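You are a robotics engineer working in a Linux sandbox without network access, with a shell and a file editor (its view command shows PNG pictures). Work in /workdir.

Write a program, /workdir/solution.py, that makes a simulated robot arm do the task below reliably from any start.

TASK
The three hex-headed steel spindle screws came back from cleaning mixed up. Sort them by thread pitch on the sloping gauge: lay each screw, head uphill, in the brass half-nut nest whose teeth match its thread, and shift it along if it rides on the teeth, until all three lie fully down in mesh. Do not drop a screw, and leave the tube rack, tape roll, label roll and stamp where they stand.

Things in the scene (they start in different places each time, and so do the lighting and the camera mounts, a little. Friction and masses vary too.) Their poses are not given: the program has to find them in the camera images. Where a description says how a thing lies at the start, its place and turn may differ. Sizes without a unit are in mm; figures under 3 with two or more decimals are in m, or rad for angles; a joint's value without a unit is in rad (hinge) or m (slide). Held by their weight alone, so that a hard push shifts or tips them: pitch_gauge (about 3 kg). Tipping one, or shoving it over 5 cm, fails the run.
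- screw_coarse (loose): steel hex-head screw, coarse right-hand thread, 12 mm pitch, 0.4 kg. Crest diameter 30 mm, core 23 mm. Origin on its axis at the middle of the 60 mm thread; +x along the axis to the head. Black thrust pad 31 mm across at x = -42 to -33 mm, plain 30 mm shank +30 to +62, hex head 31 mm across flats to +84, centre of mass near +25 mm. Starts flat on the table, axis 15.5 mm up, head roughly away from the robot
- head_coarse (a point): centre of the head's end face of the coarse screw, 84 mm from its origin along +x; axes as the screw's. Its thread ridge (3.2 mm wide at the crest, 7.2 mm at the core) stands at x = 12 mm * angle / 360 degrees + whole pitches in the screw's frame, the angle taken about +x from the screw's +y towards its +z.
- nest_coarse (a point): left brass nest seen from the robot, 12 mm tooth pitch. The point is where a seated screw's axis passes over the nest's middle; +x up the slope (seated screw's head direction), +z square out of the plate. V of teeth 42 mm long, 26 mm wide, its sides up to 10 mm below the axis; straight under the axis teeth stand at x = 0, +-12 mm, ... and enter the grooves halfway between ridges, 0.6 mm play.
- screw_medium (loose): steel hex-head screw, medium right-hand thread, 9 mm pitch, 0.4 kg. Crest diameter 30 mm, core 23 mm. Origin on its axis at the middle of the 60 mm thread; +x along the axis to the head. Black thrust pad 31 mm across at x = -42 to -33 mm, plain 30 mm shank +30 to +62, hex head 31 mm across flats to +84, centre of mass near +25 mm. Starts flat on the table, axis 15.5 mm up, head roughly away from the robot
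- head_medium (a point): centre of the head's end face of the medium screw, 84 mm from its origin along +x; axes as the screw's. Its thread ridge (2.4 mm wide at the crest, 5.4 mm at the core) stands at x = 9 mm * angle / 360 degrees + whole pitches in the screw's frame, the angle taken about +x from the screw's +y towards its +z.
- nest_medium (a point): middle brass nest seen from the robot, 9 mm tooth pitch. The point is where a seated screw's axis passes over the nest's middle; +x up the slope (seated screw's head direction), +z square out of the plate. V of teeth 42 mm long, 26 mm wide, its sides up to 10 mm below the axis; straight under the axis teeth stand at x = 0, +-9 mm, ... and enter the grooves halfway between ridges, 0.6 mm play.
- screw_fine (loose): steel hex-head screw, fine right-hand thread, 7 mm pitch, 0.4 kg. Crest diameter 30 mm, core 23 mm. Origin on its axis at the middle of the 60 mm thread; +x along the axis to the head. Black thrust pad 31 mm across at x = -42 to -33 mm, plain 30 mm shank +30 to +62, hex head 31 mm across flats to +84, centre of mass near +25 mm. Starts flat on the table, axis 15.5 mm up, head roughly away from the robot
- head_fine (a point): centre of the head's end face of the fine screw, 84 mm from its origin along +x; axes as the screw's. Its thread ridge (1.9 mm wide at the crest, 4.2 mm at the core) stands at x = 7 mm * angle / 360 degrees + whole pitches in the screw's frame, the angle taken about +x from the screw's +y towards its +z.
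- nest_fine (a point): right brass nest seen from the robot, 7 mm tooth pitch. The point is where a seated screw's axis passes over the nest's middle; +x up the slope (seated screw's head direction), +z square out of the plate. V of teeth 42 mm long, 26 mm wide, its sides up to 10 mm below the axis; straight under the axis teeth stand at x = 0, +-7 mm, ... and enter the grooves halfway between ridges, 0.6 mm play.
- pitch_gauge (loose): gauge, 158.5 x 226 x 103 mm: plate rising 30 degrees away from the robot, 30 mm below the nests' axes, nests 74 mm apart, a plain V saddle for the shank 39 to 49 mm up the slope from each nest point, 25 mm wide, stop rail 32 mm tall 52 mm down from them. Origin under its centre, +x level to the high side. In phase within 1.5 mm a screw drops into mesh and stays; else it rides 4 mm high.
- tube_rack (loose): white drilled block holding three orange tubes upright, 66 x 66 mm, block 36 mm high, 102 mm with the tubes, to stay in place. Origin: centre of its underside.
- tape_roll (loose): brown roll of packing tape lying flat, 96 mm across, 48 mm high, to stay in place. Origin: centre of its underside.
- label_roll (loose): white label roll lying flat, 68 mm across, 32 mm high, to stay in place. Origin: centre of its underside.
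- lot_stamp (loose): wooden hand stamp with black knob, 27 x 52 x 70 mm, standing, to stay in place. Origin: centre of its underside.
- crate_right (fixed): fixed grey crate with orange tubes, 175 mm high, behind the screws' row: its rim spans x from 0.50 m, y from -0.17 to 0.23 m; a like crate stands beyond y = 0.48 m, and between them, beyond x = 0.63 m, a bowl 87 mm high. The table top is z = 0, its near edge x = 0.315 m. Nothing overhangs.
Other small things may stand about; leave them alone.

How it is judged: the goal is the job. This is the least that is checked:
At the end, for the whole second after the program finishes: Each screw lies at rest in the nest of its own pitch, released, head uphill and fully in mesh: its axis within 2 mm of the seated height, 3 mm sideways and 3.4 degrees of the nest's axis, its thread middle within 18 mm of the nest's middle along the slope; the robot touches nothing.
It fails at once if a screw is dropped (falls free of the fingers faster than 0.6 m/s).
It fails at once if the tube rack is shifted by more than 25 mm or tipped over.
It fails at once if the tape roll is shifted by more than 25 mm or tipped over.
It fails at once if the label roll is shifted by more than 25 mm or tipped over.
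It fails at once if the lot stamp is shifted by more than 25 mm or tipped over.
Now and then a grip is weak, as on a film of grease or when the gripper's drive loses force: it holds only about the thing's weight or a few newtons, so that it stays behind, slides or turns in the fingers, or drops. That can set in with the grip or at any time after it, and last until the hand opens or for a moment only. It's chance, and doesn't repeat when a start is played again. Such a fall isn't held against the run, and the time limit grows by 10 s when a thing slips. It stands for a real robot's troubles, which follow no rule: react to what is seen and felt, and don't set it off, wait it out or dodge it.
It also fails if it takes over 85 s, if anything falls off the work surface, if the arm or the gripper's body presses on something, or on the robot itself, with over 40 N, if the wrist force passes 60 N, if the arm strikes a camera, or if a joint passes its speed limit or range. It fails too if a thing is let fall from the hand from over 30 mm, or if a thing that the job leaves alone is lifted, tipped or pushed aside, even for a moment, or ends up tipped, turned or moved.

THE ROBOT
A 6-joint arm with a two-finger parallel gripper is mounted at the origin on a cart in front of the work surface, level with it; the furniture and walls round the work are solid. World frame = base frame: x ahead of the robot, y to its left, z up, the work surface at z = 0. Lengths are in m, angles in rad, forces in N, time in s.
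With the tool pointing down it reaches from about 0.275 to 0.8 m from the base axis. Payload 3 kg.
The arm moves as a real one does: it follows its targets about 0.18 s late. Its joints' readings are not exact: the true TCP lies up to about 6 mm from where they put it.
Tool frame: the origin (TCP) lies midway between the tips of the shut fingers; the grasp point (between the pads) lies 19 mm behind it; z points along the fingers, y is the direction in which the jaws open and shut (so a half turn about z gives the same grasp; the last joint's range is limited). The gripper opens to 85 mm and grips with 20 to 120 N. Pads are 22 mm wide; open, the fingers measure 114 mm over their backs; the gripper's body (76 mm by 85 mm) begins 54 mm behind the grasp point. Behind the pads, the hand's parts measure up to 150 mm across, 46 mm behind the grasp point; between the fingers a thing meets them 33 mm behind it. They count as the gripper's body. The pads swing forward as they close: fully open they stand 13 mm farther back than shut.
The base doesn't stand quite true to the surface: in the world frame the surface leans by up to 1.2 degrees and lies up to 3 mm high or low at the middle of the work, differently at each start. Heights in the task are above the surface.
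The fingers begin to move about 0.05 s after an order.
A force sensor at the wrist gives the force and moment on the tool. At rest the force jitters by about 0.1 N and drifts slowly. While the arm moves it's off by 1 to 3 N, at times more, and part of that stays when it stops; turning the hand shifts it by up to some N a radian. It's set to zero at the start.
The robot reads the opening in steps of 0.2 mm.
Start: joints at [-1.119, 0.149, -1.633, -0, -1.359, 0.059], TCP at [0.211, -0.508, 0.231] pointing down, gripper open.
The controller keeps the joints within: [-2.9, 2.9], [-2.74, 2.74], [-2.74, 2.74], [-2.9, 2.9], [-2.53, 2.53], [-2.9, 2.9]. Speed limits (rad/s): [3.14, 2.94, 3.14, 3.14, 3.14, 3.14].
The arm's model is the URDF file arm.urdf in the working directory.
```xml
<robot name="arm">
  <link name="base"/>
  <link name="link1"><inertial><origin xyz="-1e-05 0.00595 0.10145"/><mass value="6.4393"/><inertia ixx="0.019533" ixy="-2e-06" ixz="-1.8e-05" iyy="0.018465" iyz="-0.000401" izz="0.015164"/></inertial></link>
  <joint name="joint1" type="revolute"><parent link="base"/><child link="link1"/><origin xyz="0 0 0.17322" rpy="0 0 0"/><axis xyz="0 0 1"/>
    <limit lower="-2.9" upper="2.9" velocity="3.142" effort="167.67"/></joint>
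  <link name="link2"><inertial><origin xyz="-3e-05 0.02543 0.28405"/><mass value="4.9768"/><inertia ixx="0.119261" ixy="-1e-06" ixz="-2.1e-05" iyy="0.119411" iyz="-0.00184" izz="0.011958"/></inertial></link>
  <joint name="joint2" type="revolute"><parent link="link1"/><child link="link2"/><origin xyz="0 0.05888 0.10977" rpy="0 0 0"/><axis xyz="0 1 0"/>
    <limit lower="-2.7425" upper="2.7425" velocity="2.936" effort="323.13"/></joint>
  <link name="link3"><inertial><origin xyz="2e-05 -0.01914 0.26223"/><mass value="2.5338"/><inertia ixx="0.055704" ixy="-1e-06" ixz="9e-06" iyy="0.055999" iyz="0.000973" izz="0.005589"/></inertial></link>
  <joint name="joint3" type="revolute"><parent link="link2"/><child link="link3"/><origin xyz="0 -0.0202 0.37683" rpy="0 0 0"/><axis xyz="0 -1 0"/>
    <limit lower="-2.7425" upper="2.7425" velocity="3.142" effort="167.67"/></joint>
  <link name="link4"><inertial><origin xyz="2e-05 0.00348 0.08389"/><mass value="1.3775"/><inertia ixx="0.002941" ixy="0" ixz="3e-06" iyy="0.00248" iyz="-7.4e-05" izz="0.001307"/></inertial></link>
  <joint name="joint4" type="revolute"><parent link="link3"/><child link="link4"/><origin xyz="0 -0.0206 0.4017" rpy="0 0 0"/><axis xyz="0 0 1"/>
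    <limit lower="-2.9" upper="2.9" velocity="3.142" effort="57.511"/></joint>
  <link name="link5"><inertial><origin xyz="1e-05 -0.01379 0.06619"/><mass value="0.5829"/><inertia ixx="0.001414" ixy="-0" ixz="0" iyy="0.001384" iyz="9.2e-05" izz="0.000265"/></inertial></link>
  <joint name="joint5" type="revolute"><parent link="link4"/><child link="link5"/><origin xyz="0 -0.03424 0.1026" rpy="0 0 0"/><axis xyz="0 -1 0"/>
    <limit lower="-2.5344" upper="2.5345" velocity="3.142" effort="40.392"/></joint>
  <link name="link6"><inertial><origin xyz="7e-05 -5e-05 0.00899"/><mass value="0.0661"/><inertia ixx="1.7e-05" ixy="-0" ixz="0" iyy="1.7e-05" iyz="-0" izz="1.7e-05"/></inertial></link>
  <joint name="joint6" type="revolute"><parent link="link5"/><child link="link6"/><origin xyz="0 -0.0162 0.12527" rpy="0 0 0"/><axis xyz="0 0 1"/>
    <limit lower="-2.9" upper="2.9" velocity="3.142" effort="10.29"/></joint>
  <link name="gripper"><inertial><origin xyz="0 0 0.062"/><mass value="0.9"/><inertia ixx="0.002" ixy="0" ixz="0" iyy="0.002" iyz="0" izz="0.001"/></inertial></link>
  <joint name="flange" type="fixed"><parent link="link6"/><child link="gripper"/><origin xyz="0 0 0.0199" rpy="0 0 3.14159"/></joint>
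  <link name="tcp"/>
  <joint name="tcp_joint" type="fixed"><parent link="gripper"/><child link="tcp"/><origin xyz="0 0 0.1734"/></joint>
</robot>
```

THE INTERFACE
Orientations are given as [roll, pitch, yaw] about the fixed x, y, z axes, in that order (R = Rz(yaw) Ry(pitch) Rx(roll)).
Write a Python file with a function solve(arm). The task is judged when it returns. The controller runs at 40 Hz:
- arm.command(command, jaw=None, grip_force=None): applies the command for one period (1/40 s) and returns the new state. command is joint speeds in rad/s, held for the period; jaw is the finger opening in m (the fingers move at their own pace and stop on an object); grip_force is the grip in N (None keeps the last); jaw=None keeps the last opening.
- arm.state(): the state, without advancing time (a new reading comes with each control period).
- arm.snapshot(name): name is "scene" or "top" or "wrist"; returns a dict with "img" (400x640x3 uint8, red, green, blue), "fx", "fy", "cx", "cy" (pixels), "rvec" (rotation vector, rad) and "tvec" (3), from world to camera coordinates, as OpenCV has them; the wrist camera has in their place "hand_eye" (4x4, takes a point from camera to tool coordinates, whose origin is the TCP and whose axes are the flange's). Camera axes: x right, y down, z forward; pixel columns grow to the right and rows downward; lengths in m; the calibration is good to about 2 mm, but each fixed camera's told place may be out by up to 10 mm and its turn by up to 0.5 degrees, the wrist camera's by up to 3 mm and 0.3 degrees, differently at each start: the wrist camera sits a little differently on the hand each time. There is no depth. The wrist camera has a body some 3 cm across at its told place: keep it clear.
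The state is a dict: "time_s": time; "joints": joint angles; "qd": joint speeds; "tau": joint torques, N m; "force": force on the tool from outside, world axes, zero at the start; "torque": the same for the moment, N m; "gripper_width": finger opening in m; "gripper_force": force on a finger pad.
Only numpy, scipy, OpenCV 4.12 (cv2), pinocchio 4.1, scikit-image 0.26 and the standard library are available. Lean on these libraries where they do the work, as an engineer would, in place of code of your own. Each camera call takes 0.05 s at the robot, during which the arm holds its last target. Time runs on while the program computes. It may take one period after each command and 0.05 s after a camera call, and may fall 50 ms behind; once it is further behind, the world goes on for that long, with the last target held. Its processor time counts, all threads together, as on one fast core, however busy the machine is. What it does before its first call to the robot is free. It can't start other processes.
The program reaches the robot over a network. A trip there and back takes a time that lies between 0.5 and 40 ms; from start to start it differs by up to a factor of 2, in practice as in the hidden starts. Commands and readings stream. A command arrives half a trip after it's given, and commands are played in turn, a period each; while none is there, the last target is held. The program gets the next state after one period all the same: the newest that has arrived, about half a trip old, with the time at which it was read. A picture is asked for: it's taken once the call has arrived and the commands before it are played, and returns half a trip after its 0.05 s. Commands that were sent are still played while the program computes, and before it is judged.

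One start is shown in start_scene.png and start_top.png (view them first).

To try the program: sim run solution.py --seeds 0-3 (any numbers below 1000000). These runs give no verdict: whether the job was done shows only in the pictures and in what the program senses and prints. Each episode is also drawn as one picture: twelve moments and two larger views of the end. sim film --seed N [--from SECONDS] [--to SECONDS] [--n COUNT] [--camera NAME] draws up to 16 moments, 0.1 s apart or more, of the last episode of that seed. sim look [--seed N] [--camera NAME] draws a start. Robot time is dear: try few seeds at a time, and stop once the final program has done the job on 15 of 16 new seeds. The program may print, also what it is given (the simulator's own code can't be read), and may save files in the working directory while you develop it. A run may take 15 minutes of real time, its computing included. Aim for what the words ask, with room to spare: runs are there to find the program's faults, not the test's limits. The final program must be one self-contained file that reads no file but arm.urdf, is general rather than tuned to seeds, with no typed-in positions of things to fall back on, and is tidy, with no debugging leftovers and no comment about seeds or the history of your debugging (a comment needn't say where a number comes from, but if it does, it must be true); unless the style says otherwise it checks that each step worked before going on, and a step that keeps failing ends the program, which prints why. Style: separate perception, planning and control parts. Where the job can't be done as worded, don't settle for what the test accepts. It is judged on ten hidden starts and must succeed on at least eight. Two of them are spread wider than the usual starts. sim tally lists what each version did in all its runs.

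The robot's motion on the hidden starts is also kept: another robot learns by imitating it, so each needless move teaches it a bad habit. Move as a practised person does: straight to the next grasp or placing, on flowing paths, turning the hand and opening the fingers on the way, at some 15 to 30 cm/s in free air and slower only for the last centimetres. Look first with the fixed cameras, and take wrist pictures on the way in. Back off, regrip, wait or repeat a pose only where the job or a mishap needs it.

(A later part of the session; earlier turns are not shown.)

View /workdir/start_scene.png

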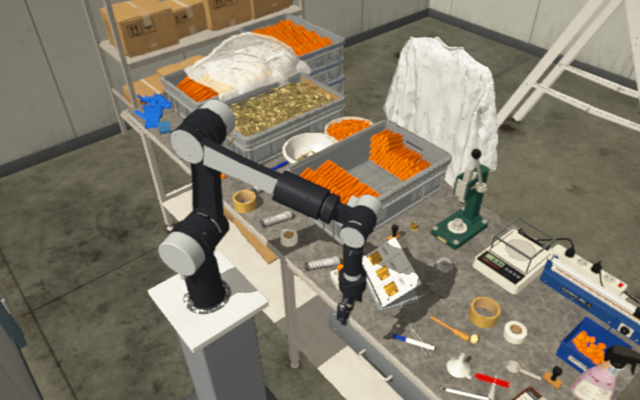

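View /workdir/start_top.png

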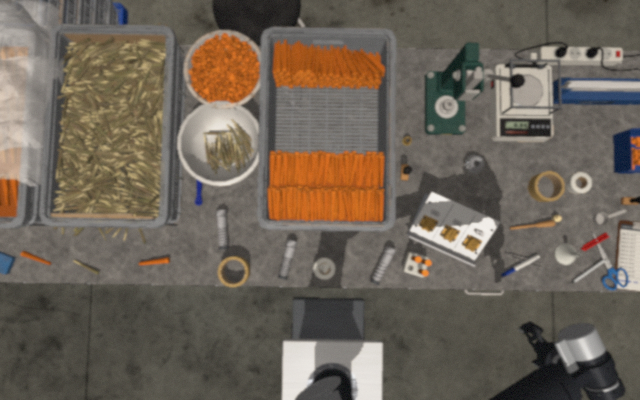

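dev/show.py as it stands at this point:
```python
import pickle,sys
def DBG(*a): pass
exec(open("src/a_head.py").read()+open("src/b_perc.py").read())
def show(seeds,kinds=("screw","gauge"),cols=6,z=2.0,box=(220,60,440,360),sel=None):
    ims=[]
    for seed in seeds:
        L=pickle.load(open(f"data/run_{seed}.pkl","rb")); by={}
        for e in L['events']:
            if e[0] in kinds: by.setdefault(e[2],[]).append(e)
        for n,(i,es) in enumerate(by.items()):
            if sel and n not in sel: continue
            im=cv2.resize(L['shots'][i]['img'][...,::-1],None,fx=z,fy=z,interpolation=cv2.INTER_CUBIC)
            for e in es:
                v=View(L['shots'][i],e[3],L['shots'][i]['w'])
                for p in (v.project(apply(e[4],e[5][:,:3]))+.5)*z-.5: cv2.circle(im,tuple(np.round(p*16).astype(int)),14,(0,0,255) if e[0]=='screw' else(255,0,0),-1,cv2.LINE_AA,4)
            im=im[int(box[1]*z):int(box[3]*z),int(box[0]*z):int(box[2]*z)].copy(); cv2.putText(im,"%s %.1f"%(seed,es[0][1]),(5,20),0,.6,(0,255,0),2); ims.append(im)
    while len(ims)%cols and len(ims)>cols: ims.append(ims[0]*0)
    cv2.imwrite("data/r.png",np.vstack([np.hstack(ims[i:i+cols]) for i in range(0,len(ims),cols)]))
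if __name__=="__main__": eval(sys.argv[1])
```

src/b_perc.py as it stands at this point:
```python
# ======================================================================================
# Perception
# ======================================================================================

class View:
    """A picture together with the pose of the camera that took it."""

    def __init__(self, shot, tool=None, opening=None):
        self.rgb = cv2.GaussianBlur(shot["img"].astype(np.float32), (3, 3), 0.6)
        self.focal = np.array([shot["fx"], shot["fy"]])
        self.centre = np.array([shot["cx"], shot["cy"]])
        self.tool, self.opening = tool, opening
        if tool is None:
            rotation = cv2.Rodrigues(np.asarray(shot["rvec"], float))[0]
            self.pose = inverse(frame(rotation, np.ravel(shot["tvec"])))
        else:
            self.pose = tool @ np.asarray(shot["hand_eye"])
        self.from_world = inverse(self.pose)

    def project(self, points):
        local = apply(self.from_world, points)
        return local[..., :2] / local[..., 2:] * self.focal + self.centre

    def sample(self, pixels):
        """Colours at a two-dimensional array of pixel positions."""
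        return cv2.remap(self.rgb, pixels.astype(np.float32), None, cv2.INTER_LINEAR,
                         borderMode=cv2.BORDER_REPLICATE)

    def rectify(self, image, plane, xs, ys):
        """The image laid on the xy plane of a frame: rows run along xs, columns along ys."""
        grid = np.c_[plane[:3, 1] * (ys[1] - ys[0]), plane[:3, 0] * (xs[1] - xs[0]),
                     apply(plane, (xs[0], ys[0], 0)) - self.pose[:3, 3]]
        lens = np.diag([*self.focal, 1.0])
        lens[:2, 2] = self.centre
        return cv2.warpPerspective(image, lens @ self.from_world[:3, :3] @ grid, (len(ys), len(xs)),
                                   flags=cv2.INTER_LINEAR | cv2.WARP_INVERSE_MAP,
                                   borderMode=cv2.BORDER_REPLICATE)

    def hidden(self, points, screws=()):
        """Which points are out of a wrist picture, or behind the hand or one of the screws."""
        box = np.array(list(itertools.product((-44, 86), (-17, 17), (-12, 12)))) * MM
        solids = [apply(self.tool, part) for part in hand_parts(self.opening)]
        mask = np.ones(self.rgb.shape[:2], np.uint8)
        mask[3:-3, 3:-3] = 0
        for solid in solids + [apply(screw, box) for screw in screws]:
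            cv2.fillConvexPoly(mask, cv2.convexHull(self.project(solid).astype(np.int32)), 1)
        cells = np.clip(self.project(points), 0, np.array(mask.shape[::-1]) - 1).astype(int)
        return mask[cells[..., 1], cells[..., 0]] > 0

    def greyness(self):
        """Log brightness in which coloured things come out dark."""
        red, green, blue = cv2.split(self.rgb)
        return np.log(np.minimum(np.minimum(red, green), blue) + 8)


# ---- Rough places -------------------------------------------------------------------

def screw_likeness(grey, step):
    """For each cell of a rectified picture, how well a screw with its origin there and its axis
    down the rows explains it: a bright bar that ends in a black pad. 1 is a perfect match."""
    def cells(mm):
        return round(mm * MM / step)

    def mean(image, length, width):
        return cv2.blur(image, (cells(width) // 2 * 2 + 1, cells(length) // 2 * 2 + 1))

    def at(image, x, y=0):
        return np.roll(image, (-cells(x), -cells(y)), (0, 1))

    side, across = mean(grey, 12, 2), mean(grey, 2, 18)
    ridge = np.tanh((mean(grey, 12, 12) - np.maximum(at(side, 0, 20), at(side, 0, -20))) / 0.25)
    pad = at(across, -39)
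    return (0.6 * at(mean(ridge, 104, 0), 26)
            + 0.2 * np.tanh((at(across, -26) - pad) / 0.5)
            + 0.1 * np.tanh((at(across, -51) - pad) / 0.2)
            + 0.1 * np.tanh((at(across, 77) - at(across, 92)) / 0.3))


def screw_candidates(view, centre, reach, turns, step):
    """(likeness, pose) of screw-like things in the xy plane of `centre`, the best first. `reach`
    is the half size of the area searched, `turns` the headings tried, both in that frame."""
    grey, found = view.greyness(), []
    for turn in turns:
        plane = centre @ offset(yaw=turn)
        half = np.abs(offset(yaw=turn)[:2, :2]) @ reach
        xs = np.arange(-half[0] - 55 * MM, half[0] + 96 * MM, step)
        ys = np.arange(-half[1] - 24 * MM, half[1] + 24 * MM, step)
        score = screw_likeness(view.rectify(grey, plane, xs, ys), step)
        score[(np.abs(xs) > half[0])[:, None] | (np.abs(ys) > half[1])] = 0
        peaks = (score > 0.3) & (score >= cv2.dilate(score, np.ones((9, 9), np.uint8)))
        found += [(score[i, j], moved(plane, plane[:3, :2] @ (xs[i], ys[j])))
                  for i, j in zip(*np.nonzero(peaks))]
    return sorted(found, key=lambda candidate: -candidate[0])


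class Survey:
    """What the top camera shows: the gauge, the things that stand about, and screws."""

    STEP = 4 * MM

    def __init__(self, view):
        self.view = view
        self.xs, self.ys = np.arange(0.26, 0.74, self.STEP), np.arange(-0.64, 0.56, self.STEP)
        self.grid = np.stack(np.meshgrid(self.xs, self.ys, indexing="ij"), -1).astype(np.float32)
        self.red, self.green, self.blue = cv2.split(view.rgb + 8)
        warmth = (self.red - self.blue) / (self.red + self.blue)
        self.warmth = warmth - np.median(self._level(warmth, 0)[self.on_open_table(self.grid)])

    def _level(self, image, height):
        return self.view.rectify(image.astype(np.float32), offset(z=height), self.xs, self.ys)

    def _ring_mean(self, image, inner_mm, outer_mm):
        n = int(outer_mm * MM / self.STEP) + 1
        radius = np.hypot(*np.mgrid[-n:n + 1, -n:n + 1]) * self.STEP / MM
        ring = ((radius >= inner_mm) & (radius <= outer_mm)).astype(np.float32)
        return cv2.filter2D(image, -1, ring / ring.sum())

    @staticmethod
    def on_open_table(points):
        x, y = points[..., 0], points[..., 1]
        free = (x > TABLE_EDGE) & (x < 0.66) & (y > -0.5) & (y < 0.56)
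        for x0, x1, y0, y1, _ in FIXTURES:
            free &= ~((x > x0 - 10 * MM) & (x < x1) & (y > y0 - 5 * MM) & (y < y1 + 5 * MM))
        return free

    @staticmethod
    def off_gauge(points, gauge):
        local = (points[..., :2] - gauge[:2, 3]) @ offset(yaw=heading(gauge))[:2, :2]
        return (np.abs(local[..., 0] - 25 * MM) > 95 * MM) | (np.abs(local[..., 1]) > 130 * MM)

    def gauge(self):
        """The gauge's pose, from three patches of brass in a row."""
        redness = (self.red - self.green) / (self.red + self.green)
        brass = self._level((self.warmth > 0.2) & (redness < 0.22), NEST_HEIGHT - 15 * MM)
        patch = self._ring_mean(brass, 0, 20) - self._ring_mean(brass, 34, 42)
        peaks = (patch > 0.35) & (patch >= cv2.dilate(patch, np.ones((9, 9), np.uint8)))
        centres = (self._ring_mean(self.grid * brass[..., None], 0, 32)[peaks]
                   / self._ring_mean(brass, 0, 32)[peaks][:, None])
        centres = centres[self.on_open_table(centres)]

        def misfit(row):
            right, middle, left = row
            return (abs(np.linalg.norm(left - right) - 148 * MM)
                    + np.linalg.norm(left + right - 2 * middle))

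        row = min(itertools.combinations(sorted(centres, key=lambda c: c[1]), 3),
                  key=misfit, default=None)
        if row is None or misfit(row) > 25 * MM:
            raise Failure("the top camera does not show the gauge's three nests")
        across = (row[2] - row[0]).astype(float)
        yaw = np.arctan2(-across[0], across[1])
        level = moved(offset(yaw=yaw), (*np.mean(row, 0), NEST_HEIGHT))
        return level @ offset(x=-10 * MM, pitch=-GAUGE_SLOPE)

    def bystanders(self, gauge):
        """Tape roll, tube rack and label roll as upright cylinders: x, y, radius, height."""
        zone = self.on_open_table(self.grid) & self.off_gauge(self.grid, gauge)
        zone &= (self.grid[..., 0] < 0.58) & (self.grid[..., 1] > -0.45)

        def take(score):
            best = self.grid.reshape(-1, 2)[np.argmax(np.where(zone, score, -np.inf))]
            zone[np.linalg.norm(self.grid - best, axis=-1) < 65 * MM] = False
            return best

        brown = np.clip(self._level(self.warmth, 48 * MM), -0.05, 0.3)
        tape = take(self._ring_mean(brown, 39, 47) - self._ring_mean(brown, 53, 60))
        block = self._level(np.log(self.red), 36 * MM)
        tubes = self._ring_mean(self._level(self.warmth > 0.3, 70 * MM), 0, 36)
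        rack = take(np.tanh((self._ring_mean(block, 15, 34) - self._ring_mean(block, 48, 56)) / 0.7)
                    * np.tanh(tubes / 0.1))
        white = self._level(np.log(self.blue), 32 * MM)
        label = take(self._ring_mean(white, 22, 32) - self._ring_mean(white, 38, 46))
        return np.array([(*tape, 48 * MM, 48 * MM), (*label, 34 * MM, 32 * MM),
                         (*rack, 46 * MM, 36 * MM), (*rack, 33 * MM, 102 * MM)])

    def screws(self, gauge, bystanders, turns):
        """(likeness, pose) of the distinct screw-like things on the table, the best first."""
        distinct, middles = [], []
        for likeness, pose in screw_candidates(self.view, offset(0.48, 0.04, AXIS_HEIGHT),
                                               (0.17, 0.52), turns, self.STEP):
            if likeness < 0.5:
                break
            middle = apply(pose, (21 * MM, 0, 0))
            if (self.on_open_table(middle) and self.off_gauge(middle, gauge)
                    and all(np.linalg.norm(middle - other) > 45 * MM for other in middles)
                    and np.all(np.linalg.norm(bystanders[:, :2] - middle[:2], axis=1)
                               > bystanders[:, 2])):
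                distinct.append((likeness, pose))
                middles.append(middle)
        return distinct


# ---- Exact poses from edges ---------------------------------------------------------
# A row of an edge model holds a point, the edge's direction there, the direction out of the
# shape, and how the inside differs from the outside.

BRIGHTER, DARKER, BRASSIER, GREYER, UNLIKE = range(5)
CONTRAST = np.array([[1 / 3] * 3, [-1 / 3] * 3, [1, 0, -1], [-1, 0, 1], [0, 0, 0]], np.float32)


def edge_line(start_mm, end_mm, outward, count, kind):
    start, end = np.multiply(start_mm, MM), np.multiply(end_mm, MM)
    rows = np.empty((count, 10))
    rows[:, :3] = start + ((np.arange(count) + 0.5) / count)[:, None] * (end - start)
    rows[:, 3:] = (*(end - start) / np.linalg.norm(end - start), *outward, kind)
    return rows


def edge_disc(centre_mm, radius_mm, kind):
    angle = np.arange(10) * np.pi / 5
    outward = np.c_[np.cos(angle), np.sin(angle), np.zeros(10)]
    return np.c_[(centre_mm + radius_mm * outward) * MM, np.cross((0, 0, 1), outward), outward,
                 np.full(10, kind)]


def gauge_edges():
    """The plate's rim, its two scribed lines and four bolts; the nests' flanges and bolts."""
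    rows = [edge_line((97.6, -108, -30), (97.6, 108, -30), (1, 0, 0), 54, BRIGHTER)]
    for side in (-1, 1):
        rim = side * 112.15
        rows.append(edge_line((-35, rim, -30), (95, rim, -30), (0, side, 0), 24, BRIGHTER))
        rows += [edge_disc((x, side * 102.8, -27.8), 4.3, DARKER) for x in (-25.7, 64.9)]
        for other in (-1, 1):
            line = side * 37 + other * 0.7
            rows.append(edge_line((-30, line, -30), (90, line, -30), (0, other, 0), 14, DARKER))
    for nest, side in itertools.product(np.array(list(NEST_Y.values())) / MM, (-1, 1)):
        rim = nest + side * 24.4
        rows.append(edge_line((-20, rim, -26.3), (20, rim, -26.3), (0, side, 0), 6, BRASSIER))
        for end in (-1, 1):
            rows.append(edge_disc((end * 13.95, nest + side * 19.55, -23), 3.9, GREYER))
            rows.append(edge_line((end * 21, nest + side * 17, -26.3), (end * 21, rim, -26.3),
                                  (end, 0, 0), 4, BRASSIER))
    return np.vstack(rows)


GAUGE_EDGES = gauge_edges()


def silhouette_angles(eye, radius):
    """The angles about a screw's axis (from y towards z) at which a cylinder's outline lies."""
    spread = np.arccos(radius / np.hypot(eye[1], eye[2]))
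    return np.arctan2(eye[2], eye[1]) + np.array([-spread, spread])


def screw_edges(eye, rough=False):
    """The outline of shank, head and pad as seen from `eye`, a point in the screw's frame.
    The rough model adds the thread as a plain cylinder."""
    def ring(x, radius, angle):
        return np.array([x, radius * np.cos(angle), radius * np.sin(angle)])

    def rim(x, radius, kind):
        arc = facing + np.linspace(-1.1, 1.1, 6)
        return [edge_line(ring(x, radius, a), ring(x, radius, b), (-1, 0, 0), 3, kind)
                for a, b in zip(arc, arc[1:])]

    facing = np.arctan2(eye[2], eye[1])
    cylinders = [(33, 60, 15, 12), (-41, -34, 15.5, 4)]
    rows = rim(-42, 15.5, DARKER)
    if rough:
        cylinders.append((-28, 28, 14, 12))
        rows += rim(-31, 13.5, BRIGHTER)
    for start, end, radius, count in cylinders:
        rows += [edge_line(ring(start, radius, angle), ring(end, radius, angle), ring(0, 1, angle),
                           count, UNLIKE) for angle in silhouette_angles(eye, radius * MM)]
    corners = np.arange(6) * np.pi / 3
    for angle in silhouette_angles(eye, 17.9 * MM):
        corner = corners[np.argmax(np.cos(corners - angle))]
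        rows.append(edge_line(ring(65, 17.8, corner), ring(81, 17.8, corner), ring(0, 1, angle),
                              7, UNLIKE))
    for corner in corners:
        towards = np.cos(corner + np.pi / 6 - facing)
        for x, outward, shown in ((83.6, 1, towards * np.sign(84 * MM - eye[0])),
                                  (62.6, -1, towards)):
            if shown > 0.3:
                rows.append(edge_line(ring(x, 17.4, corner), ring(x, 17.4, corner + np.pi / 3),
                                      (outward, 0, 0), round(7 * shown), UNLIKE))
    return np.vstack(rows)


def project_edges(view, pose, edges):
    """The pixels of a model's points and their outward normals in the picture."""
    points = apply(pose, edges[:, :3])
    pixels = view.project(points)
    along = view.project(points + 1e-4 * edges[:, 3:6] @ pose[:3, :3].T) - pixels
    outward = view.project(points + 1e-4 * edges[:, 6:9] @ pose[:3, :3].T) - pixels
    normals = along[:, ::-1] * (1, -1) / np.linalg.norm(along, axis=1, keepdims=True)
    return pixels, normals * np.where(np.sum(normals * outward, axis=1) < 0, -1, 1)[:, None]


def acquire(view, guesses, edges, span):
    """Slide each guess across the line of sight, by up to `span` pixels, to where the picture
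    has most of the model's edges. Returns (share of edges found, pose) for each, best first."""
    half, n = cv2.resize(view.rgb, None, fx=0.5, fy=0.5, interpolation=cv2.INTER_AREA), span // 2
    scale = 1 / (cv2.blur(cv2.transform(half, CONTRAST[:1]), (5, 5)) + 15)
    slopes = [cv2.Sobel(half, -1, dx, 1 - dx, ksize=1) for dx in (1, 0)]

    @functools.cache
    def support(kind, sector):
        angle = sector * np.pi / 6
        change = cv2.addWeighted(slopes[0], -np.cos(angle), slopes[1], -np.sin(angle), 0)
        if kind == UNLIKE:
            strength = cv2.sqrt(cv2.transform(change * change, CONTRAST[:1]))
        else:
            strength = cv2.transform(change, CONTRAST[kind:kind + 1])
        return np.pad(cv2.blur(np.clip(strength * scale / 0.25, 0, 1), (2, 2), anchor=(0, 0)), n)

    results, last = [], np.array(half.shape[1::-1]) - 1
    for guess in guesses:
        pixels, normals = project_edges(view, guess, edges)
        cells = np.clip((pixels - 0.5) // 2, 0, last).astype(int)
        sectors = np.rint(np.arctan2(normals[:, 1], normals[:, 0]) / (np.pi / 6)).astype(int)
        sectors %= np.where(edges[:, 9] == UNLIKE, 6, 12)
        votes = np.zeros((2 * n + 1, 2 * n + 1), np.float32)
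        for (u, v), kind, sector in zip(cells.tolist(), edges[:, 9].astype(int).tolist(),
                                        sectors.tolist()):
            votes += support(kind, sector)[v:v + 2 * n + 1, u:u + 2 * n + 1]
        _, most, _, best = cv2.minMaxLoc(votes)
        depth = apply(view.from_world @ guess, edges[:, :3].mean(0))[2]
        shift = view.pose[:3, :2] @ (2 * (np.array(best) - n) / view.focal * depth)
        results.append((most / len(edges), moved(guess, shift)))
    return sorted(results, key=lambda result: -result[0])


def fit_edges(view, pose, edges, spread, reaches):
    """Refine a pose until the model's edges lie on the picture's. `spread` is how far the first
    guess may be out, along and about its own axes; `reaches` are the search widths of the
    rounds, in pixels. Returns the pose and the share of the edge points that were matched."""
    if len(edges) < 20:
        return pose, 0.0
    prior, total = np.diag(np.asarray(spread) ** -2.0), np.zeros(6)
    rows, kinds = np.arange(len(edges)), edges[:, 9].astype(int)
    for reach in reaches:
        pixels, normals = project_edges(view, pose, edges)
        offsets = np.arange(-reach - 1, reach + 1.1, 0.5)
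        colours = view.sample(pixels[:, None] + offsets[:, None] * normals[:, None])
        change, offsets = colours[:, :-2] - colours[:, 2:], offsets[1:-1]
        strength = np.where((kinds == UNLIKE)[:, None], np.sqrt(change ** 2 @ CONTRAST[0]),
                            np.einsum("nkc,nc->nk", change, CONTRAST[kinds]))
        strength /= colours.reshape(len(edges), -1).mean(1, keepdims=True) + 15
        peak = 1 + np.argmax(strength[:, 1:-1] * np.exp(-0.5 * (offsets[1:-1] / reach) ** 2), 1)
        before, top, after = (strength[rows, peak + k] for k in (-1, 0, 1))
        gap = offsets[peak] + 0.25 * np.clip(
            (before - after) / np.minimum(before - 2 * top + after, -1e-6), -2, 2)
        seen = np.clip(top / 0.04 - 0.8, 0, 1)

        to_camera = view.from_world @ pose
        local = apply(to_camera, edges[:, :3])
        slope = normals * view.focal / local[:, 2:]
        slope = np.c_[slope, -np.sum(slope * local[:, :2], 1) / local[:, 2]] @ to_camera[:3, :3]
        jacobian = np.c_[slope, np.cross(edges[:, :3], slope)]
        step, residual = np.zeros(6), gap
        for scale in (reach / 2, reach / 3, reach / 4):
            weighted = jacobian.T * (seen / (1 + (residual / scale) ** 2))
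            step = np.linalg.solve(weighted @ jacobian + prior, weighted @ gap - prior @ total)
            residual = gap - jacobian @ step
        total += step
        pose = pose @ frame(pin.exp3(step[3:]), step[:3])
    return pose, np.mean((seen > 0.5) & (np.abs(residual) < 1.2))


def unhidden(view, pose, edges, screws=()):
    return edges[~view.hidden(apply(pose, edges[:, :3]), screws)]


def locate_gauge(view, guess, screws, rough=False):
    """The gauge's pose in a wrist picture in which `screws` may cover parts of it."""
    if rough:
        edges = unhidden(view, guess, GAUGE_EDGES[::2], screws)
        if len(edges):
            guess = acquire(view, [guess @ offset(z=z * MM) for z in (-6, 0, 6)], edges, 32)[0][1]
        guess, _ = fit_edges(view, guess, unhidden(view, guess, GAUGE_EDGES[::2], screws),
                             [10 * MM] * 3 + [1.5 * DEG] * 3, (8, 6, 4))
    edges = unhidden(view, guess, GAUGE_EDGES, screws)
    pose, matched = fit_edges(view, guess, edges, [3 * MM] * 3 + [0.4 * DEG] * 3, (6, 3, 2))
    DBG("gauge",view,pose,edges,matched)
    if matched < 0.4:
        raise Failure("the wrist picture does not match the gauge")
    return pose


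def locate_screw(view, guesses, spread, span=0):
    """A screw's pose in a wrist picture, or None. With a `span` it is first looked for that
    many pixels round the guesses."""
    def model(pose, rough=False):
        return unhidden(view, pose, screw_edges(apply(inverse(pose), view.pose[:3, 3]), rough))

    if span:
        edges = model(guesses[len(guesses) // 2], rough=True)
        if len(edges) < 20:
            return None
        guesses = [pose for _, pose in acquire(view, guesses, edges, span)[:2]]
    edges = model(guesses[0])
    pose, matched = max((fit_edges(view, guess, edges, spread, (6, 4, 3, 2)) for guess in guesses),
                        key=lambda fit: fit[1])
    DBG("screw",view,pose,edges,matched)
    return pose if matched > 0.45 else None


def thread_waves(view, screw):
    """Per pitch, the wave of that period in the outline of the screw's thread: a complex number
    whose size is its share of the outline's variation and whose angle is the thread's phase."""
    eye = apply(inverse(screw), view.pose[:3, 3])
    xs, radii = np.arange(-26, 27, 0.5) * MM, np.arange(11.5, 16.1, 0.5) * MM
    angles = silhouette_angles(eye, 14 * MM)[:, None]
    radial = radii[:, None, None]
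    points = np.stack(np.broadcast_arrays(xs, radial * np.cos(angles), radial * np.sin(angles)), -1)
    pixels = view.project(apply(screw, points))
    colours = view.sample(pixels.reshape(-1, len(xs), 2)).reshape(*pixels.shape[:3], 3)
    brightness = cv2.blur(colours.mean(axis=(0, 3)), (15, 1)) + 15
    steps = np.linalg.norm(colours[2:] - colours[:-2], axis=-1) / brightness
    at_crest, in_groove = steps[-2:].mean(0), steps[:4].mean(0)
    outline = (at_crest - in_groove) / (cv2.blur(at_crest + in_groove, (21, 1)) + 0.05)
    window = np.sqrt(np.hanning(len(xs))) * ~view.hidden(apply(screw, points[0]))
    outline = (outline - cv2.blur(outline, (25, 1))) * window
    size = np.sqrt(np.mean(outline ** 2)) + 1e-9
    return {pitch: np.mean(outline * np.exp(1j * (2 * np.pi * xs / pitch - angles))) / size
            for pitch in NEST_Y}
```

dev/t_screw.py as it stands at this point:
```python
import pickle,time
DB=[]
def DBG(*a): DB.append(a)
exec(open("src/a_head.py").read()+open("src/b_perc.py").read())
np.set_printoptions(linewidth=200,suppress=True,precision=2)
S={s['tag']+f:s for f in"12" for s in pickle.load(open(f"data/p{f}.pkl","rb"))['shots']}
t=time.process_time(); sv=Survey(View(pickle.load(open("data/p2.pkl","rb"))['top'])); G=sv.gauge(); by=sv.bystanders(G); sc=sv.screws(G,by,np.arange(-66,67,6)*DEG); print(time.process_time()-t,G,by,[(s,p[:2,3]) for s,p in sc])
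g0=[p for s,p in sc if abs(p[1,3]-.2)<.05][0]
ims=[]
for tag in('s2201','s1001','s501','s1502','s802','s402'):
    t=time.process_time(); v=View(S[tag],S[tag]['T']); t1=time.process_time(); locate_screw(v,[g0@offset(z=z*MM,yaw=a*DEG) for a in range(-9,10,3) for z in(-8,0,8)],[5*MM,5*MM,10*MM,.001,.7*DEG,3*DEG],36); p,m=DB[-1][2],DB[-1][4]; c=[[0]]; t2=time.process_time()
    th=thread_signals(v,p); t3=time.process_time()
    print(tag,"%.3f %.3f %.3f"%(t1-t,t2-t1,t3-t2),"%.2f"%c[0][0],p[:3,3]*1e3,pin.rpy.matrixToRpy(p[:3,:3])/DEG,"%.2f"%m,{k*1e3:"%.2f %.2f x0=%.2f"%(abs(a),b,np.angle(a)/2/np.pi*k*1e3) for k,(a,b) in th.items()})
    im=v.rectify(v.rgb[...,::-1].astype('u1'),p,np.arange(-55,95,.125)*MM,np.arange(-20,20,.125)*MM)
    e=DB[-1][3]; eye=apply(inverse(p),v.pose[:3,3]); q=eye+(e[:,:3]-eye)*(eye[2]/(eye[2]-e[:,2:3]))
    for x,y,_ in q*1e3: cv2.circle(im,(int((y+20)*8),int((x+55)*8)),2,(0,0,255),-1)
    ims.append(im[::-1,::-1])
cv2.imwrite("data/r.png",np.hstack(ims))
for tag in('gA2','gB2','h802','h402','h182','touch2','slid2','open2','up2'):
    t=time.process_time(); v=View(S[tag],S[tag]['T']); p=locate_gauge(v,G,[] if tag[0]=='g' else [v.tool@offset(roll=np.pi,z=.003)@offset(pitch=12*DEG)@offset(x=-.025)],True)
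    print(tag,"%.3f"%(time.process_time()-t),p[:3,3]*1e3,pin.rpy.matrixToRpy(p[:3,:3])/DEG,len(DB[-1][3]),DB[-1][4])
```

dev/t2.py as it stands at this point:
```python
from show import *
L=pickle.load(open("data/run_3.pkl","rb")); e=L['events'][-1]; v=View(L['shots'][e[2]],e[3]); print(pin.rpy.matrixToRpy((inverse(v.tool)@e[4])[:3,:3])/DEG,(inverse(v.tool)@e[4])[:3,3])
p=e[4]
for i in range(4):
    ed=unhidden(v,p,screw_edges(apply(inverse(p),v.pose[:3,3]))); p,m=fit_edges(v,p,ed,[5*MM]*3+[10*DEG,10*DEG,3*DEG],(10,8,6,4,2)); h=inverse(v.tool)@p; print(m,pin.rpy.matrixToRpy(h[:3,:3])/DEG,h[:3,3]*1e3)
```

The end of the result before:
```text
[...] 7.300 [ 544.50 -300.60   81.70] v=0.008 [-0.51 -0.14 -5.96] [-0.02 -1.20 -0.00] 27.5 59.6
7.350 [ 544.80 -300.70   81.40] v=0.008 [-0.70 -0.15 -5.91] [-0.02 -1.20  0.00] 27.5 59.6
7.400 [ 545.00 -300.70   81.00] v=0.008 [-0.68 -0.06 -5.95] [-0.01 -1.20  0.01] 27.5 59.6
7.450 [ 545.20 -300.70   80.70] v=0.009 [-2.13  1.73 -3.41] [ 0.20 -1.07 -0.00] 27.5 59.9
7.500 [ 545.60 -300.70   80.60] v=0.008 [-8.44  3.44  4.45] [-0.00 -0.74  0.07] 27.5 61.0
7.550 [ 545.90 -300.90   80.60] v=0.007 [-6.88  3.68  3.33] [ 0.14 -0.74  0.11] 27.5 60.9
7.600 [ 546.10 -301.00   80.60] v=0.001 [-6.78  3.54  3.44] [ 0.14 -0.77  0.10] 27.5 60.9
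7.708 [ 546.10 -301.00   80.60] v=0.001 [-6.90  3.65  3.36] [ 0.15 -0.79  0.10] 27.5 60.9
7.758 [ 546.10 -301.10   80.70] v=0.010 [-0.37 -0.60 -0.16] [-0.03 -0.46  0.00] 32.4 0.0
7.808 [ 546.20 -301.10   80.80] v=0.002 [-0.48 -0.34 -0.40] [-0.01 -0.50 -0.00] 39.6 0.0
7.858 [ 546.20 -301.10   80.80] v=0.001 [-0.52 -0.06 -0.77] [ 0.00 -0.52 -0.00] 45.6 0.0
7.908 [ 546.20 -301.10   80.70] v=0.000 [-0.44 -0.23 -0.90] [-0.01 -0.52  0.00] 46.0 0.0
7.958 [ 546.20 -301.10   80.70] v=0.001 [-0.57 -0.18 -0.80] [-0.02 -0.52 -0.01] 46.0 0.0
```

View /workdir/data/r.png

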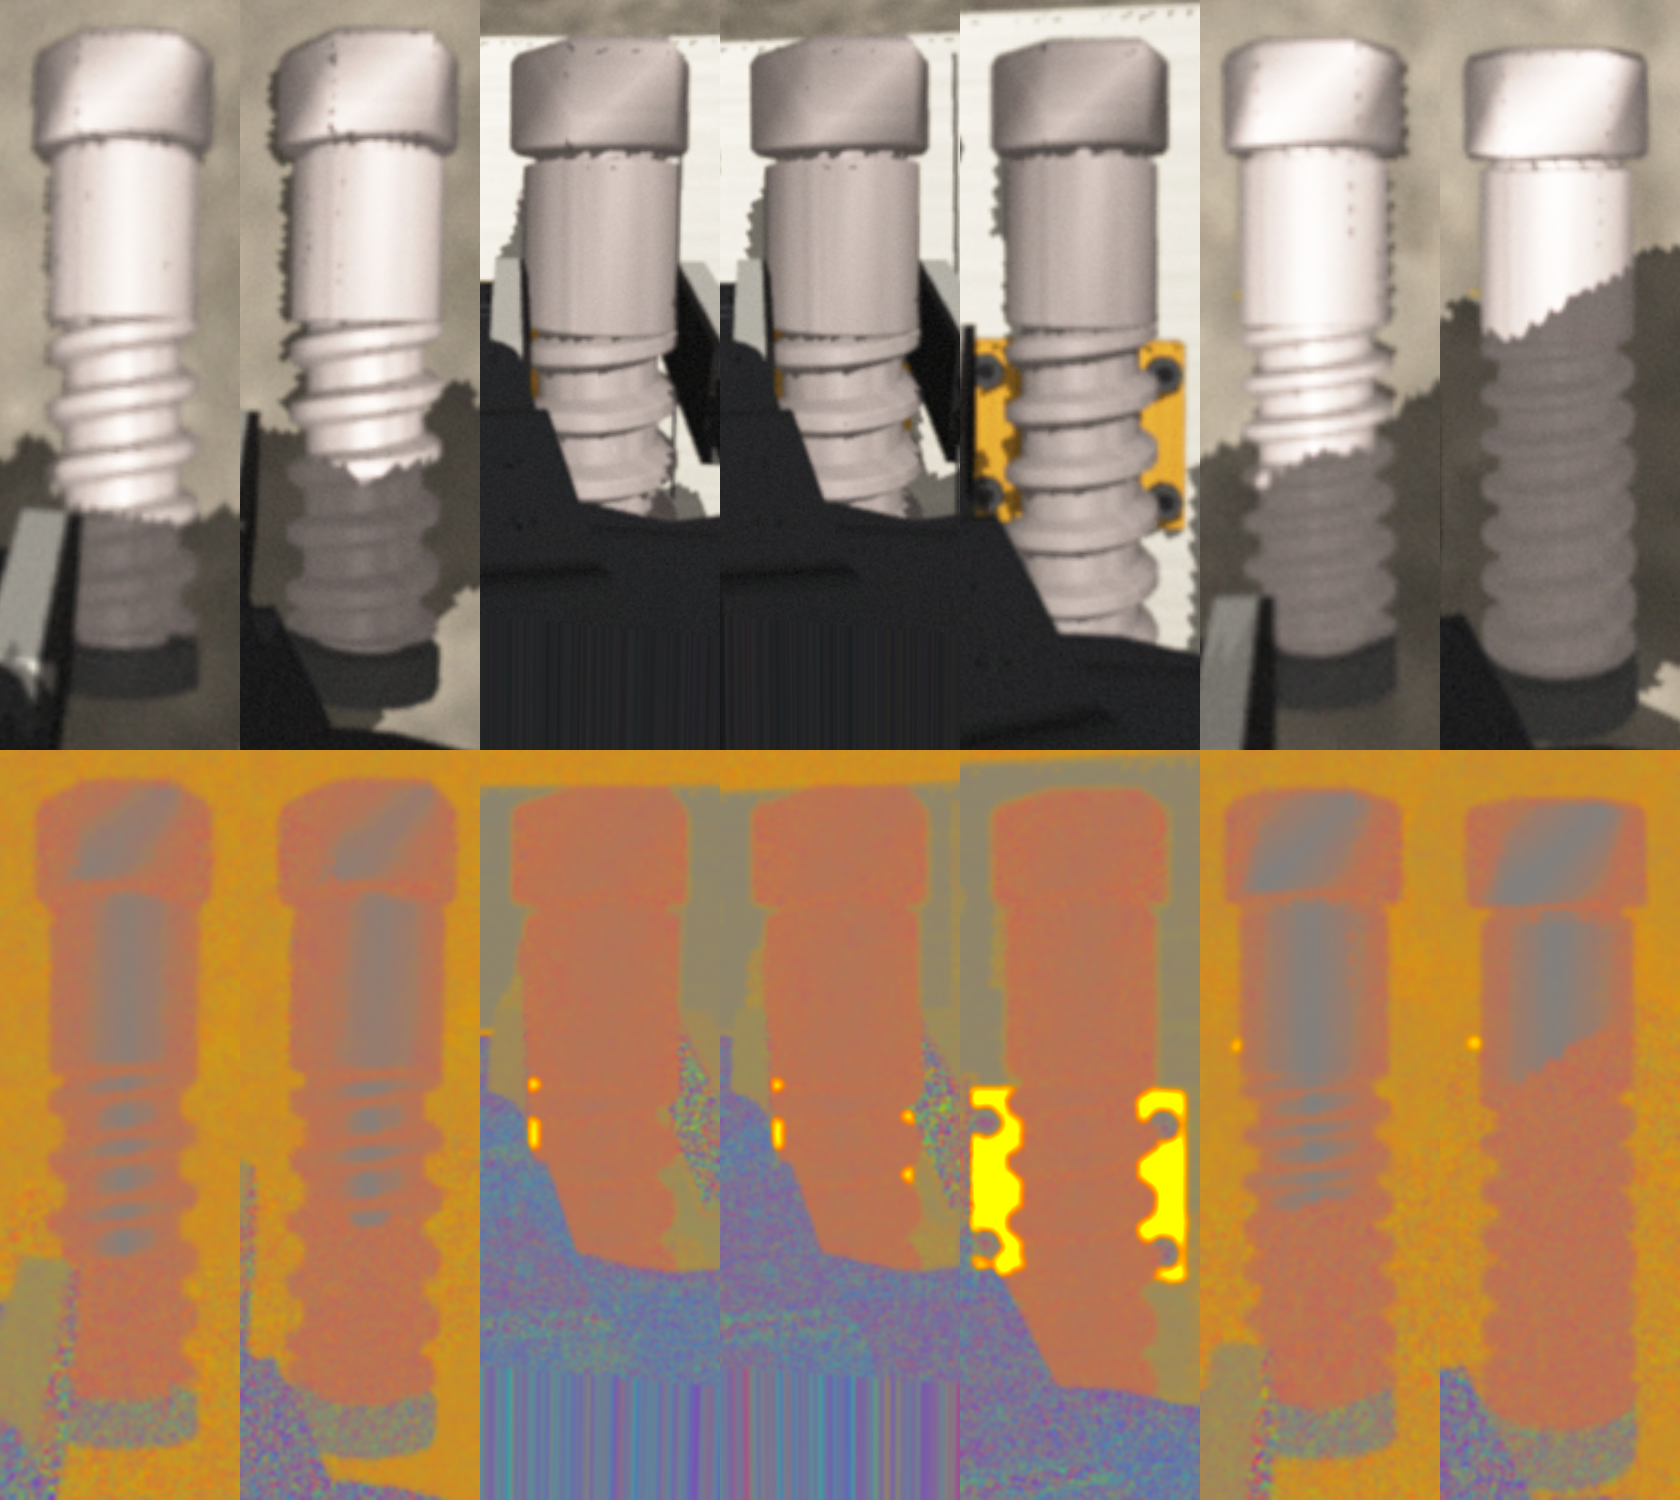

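```bash
cd /workdir; cat > dev/t5.py <<'E'
from show import *
np.set_printoptions(linewidth=200,suppress=True,precision=3)
tops=pickle.load(open("data/tops.pkl","rb")); out={}
for s,shot in tops.items():
    v=View(shot); sv=Survey(v); G=sv.gauge(); by=sv.bystanders(G); sc=sv.screws(G,by,np.arange(-63,64,7)*DEG); out[s]=(G,by,sc)
    a=[];b=[]
    for _,p in sc[:3]:
        im=v.rectify(v.rgb,p,np.arange(-20,75,2)*MM,np.arange(-34,35,2)*MM)
        a.append(im[:,14:21].reshape(-1,3)); b.append(im[:,[0,1,2,3,-1,-2,-3,-4]].reshape(-1,3))
    ch=lambda x:(lambda l:l-l.mean())(np.log(np.vstack(x).mean(0)))
    pl=ch([v.sample(v.project(apply(G,np.array([[[80,y,-30] for y in range(-90,90,5)]])*MM)))[0]])
    print(s,["%.2f"%l for l,_ in sc],"screw-table",ch(a)-ch(b),"%.3f"%np.linalg.norm(ch(a)-ch(b)),"screw-plate %.3f"%np.linalg.norm(ch(a)-pl),"lum %.0f %.0f"%(np.vstack(a).mean(),np.vstack(b).mean()))
pickle.dump(out,open("data/layouts.pkl","wb"))
E
python dev/t5.py
```

```text
0 ['0.86', '0.85', '0.84'] screw-table [-0.036 -0.008  0.044] 0.058 screw-plate 0.016 lum 171 111
1 ['0.80', '0.75', '0.62', '0.55'] screw-table [-0.041 -0.001  0.042] 0.058 screw-plate 0.028 lum 150 114
2 ['0.86', '0.83', '0.82', '0.54'] screw-table [-0.03  -0.006  0.036] 0.047 screw-plate 0.018 lum 175 111
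3 ['0.83', '0.82', '0.81'] screw-table [-0.016 -0.025  0.041] 0.050 screw-plate 0.031 lum 165 114
4 ['0.85', '0.80', '0.79'] screw-table [-0.037 -0.03   0.067] 0.082 screw-plate 0.039 lum 181 133
5 ['0.86', '0.84', '0.80', '0.50'] screw-table [-0.038 -0.026  0.064] 0.079 screw-plate 0.039 lum 180 130
6 ['0.86', '0.83', '0.79'] screw-table [-0.024 -0.026  0.05 ] 0.061 screw-plate 0.027 lum 166 115
7 ['0.81', '0.75', '0.72'] screw-table [-0.034  0.003  0.031] 0.046 screw-plate 0.017 lum 148 111
8 ['0.91', '0.90', '0.85', '0.52'] screw-table [-0.084 -0.01   0.095] 0.127 screw-plate 0.027 lum 199 131
9 ['0.90', '0.88', '0.81'] screw-table [-0.049  0.001  0.049] 0.069 screw-plate 0.043 lum 175 123
10 ['0.82', '0.79', '0.76'] screw-table [-0.055 -0.014  0.069] 0.089 screw-plate 0.022 lum 167 122
11 ['0.90', '0.89', '0.80'] screw-table [-0.036 -0.004  0.04 ] 0.054 screw-plate 0.017 lum 175 97
12 ['0.88', '0.88', '0.85'] screw-table [-0.04   0.008  0.032] 0.051 screw-plate 0.018 lum 192 126
13 ['0.85', '0.84', '0.77'] screw-table [-0.046  0.016  0.03 ] 0.057 screw-plate 0.013 lum 179 117
14 ['0.89', '0.89', '0.82'] screw-table [-0.039 -0.017  0.056] 0.070 screw-plate 0.020 lum 172 114
15 ['0.86', '0.85', '0.82'] screw-table [-0.049 -0.007  0.055] 0.074 screw-plate 0.032 lum 198 135
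16 ['0.88', '0.85', '0.83', '0.51'] screw-table [-0.046  0.014  0.032] 0.058 screw-plate 0.033 lum 186 131
17 ['0.83', '0.82', '0.82'] screw-table [-0.041 -0.009  0.05 ] 0.065 screw-plate 0.022 lum 142 103
18 ['0.84', '0.83', '0.80'] screw-table [-0.055 -0.003  0.058] 0.080 screw-plate 0.021 lum 158 113
19 ['0.82', '0.81', '0.78'] screw-table [-0.032  0.004  0.028] 0.043 screw-plate 0.028 lum 162 113
20 ['0.88', '0.85', '0.81', '0.65', '0.55', '0.52'] screw-table [-0.033 -0.016  0.049] 0.061 screw-plate 0.047 lum 135 79
21 ['0.78', '0.78', '0.62', '0.57', '0.50'] screw-table [-0.031 -0.008  0.039] 0.051 screw-plate 0.022 lum 154 117
22 ['0.88', '0.87', '0.83'] screw-table [-0.065 -0.005  0.069] 0.095 screw-plate 0.012 lum 200 132
23 ['0.88', '0.87', '0.84'] screw-table [-0.032 -0.025  0.058] 0.071 screw-plate 0.023 lum 144 79
24 ['0.88', '0.86', '0.84'] screw-table [-0.041 -0.01   0.051] 0.066 screw-plate 0.025 lum 182 126
25 ['0.82', '0.82', '0.80'] screw-table [-0.027 -0.023  0.05 ] 0.061 screw-plate 0.029 lum 160 115
26 ['0.82', '0.77', '0.76'] screw-table [-0.047 -0.005  0.052] 0.070 screw-plate 0.018 lum 167 116
27 ['0.88', '0.86', '0.81'] screw-table [-0.052  0.002  0.05 ] 0.072 screw-plate 0.025 lum 163 112
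28 ['0.92', '0.90', '0.87'] screw-table [-0.03  -0.011  0.041] 0.052 screw-plate 0.014 lum 188 122
29 ['0.89', '0.86', '0.83'] screw-table [-0.049 -0.012  0.061] 0.079 screw-plate 0.046 lum 178 115
30 ['0.91', '0.88', '0.88', '0.52'] screw-table [-0.031 -0.003  0.034] 0.046 screw-plate 0.014 lum 173 105
31 ['0.93', '0.88', '0.87', '0.51', '0.50'] screw-table [-0.032 -0.007  0.039] 0.051 screw-plate 0.009 lum 192 124
32 ['0.84', '0.76', '0.75'] screw-table [-0.024 -0.006  0.03 ] 0.038 screw-plate 0.022 lum 164 121
33 ['0.80', '0.76', '0.66'] screw-table [-0.024 -0.005  0.029] 0.038 screw-plate 0.031 lum 169 123
34 ['0.81', '0.80', '0.78'] screw-table [-0.029 -0.006  0.035] 0.046 screw-plate 0.027 lum 172 124
35 ['0.77', '0.77', '0.71'] screw-table [-0.048  0.001  0.047] 0.068 screw-plate 0.021 lum 157 116
36 ['0.85', '0.84', '0.82'] screw-table [-0.061 -0.001  0.062] 0.087 screw-plate 0.017 lum 172 122
37 ['0.86', '0.80', '0.79'] screw-table [-0.047 -0.009  0.056] 0.074 screw-plate 0.005 lum 155 117
38 ['0.79', '0.78', '0.78'] screw-table [-0.034  0.009  0.025] 0.043 screw-plate 0.007 lum 157 115
39 ['0.90', '0.88', '0.85'] screw-table [-0.055  0.     0.055] 0.077 screw-plate 0.011 lum 200 132
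```

```bash
cd /workdir; cat > src/b_perc.py.new <<'E'
E
python - <<'E'
s=open("src/b_perc.py").read()
s=s.replace('''        self.rgb = cv2.GaussianBlur(shot["img"].astype(np.float32), (3, 3), 0.6)
''','''        picture = np.ascontiguousarray(shot["img"])
        self.rgb = cv2.GaussianBlur(picture.astype(np.float32), (3, 3), 0.6)
        # Steel is bluer than the table top, and by the same amount in light and in shade.
        logs = cv2.LUT(picture, np.log(np.arange(256, dtype=np.float32) + 8))
        self.blueness = cv2.GaussianBlur(cv2.transform(logs, np.array([[-0.8, -0.2, 1]])), (7, 7), 1.2)
''')
s=s.replace('''    def sample(self, pixels):
        """Colours at a two-dimensional array of pixel positions."""
        return cv2.remap(self.rgb, pixels''','''    @staticmethod
    def sample(image, pixels):
        """The image's values at a two-dimensional array of pixel positions."""
        return cv2.remap(image, pixels''')
s=s.replace("BRIGHTER, DARKER, BRASSIER, GREYER, UNLIKE = range(5)\nCONTRAST = np.array([[1 / 3] * 3, [-1 / 3] * 3, [1, 0, -1], [-1, 0, 1], [0, 0, 0]], np.float32)",
"BRIGHTER, DARKER, BRASSIER, GREYER, UNLIKE, BLUER = range(6)\nCONTRAST = np.array([[1 / 3] * 3, [-1 / 3] * 3, [1, 0, -1], [-1, 0, 1], [0] * 3, [0] * 3], np.float32)\nBLUE_GAIN = 5                # puts steps in blueness on the scale of steps in brightness")
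a=s.index("def screw_edges(eye"); b=s.index("def project_edges")
s=s[:a]+'''def screw_edges(eye, kind, rough=False):
    """The outline of shank, head and pad as seen from `eye`, a point in the screw's frame.
    The rough model adds the thread as a plain cylinder."""
    def ring(x, radius, angle):
        return np.array([x, radius * np.cos(angle), radius * np.sin(angle)])

    def rim(x, radius, rim_kind):
        arc = facing + np.linspace(-1.1, 1.1, 6)
        return [edge_line(ring(x, radius, a), ring(x, radius, b), (-1, 0, 0), 3, rim_kind)
                for a, b in zip(arc, arc[1:])]

    def head_rim(x, radius, outward, side):
        shown = side * np.cos(corners + np.pi / 6 - facing)
        return [edge_line(ring(x, radius, corner), ring(x, radius, corner + np.pi / 3),
                          (outward, 0, 0), round(8 * share), kind)
                for corner, share in zip(corners, shown) if share > 0.3]

    facing, corners = np.arctan2(eye[2], eye[1]), np.arange(6) * np.pi / 3
    cylinders = [(33, 60, 15, 12), (-41, -34, 15.5, 4)]
    rows = rim(PADX, 15.5, kind if kind == BLUER else DARKER)
    rows += head_rim(HX, HR, 1, np.sign(84 * MM - eye[0]))
    if kind == UNLIKE:
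        rows += head_rim(UX, 17.4, -1, 1)
    if rough:
        cylinders.append((-28, 28, 14, 12))
        rows += rim(-31, 13.5, BRIGHTER)
    for start, end, radius, count in cylinders:
        rows += [edge_line(ring(start, radius, angle), ring(end, radius, angle), ring(0, 1, angle),
                           count, kind) for angle in silhouette_angles(eye, radius * MM)]
    for angle in silhouette_angles(eye, 17.9 * MM):
        corner = corners[np.argmax(np.cos(corners - angle))]
        rows.append(edge_line(ring(65, 17.8, corner), ring(81, 17.8, corner), ring(0, 1, angle),
                              7, kind))
    return np.vstack(rows)

PADX,HX,HR,UX=-42,83.6,17.4,62.6

'''+s[b:]
s=s.replace('''    slopes = [cv2.Sobel(half, -1, dx, 1 - dx, ksize=1) for dx in (1, 0)]
''','''    blue = cv2.resize(view.blueness, half.shape[1::-1], interpolation=cv2.INTER_AREA)
    slopes = {id(image): [cv2.Sobel(image, -1, dx, 1 - dx, ksize=1) for dx in (1, 0)]
              for image in (half, blue)}
''')
s=s.replace('''        change = cv2.addWeighted(slopes[0], -np.cos(angle), slopes[1], -np.sin(angle), 0)
        if kind == UNLIKE:
            strength = cv2.sqrt(cv2.transform(change * change, CONTRAST[:1]))
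        else:
            strength = cv2.transform(change, CONTRAST[kind:kind + 1])
        return np.pad(cv2.blur(np.clip(strength * scale / 0.25, 0, 1), (2, 2), anchor=(0, 0)), n)
''','''        across, down = slopes[id(blue if kind == BLUER else half)]
        change = cv2.addWeighted(across, -np.cos(angle), down, -np.sin(angle), 0)
        if kind == BLUER:
            strength = BLUE_GAIN * change
        elif kind == UNLIKE:
            strength = scale * cv2.sqrt(cv2.transform(change * change, CONTRAST[:1]))
        else:
            strength = scale * cv2.transform(change, CONTRAST[kind:kind + 1])
        return np.pad(cv2.blur(np.clip(strength / 0.25, 0, 1), (2, 2), anchor=(0, 0)), n)
''')
s=s.replace('''        colours = view.sample(pixels[:, None] + offsets[:, None] * normals[:, None])
''','''        across = pixels[:, None] + offsets[:, None] * normals[:, None]
        colours = view.sample(view.rgb, across)
''')
s=s.replace('''.mean(1, keepdims=True) + 15
''','''.mean(1, keepdims=True) + 15
        if BLUER in kinds:
            blue = np.mean([view.sample(view.blueness, across + k * normals[:, None, ::-1] * (1, -1))
                            for k in (-2.5, 0, 2.5)], axis=0)
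            strength += (kinds == BLUER)[:, None] * BLUE_GAIN * (blue[:, :-2] - blue[:, 2:])
''')
s=s.replace("def locate_screw(view, guesses, spread, span=0):","def locate_screw(view, guesses, kind, spread, span=0):")
s=s.replace("screw_edges(apply(inverse(pose), view.pose[:3, 3]), rough))","screw_edges(apply(inverse(pose), view.pose[:3, 3]), kind, rough))")
s=s[:s.index("def thread_waves")]+'''def thread_waves(view, screw):
    """Per pitch, the wave of that period in the outline of the screw's thread: a complex number
    whose size is its share of the outline's variation and whose angle is the thread's phase."""
    eye = apply(inverse(screw), view.pose[:3, 3])
    xs, radii = np.arange(-26, 27, 0.5) * MM, np.arange(12.5, 15.1, 0.5)[:, None, None] * MM
    angles = silhouette_angles(eye, 14 * MM)[:, None]
    points = apply(screw, np.stack(np.broadcast_arrays(xs, radii * np.cos(angles),
                                                       radii * np.sin(angles)), -1))
    band = np.mean([view.sample(view.blueness, pixels) for pixels in view.project(points)], axis=0)
    window = np.sqrt(np.hanning(len(xs))) * ~view.hidden(points[-1])
    outline = np.clip(band - cv2.blur(band, (25, 1)), -0.05, 0.05) * window
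    size = np.sqrt(np.mean(outline ** 2)) + 1e-9
    return {pitch: np.mean(outline * np.exp(1j * (2 * np.pi * xs / pitch - angles))) / size
            for pitch in NEST_Y}


'''
open("src/b_perc.py","w").write(s)
E
rm src/b_perc.py.new
cat > dev/t6.py <<'E'
import pickle,time
DB=[]
def DBG(*a): DB.append(a)
exec(open("src/a_head.py").read()+open("src/b_perc.py").read())
np.set_printoptions(linewidth=200,suppress=True,precision=2)
S={s['tag']+f:s for f in"12" for s in pickle.load(open(f"data/p{f}.pkl","rb"))['shots']}
V=[(t,View(S[t],S[t]['T'],.05),offset(.4047,.196,.0155,yaw=28*DEG)) for t in('s2201','s1001','s501','s1502','s802','s402')]
L=pickle.load(open("data/run_3.pkl","rb"))
V+=[(e[1],View(L['shots'][e[2]],e[3],L['shots'][e[2]]['w']),e[4]@offset(.01,-.01,.008,yaw=.05)) for e in L['events'] if e[0]=='screw' and e[4][2,3]<.03]
for tag,v,g in V:
    t=time.process_time(); locate_screw(v,[g@offset(z=z*MM,yaw=a*DEG) for a in range(-9,10,3) for z in(-6,6)],BLUER,[5*MM,5*MM,10*MM,.001,.5*DEG,3*DEG],40); p,m=DB[-1][2],DB[-1][4]; t=time.process_time()-t
    print(tag,"%.3f"%t,p[:3,3]*1e3,pin.rpy.matrixToRpy(p[:3,:3])/DEG,"%.2f"%m,len(DB[-1][3]),{round(k*1e3):"%.2f x0=%.2f"%(abs(a),np.angle(a)/2/np.pi*k*1e3) for k,a in thread_waves(v,p).items()})
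E
python dev/t6.py
```

```text
s2201 0.061 [399.07 199.51   8.19] [-0.   -0.05 26.16] 1.00 77 {12: '0.07 x0=0.22', 9: '0.61 x0=0.69', 7: '0.03 x0=-2.15'}
s1001 0.058 [400.22 200.4    7.11] [-0.   -0.06 26.4 ] 1.00 77 {12: '0.03 x0=2.66', 9: '0.62 x0=0.13', 7: '0.03 x0=-2.52'}
s501 0.056 [400.53 200.57   7.57] [-0.   -0.15 26.58] 1.00 75 {12: '0.04 x0=1.49', 9: '0.63 x0=0.04', 7: '0.07 x0=3.30'}
s1502 0.054 [402.26 202.01   4.7 ] [ 0.    0.03 26.25] 1.00 77 {12: '0.05 x0=-5.88', 9: '0.63 x0=-0.26', 7: '0.04 x0=3.36'}
s802 0.054 [402.48 201.6    5.33] [ 0.    0.07 26.27] 1.00 76 {12: '0.04 x0=0.06', 9: '0.61 x0=-0.35', 7: '0.03 x0=3.31'}
s402 0.050 [403.11 201.72   5.72] [ 0.   -0.01 26.32] 0.91 67 {12: '0.02 x0=2.40', 9: '0.58 x0=-0.62', 7: '0.04 x0=1.61'}
2.125 0.054 [ 401.48 -148.41    3.26] [  0.     0.12 -38.97] 1.00 70 {12: '0.54 x0=-0.18', 9: '0.10 x0=0.61', 7: '0.04 x0=-0.26'}
2.6083 0.053 [ 401.82 -148.95    3.87] [  0.     0.05 -38.99] 0.98 59 {12: '0.60 x0=-0.05', 9: '0.06 x0=1.95', 7: '0.04 x0=0.31'}
10.65 0.055 [401.78 204.01   4.28] [ 0.01  0.38 26.3 ] 0.99 71 {12: '0.05 x0=-4.45', 9: '0.62 x0=-0.38', 7: '0.04 x0=2.92'}
11.0917 0.053 [403.2  202.54   4.4 ] [ 0.01  0.3  26.19] 1.00 58 {12: '0.08 x0=-3.92', 9: '0.56 x0=-0.70', 7: '0.05 x0=2.43'}
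```

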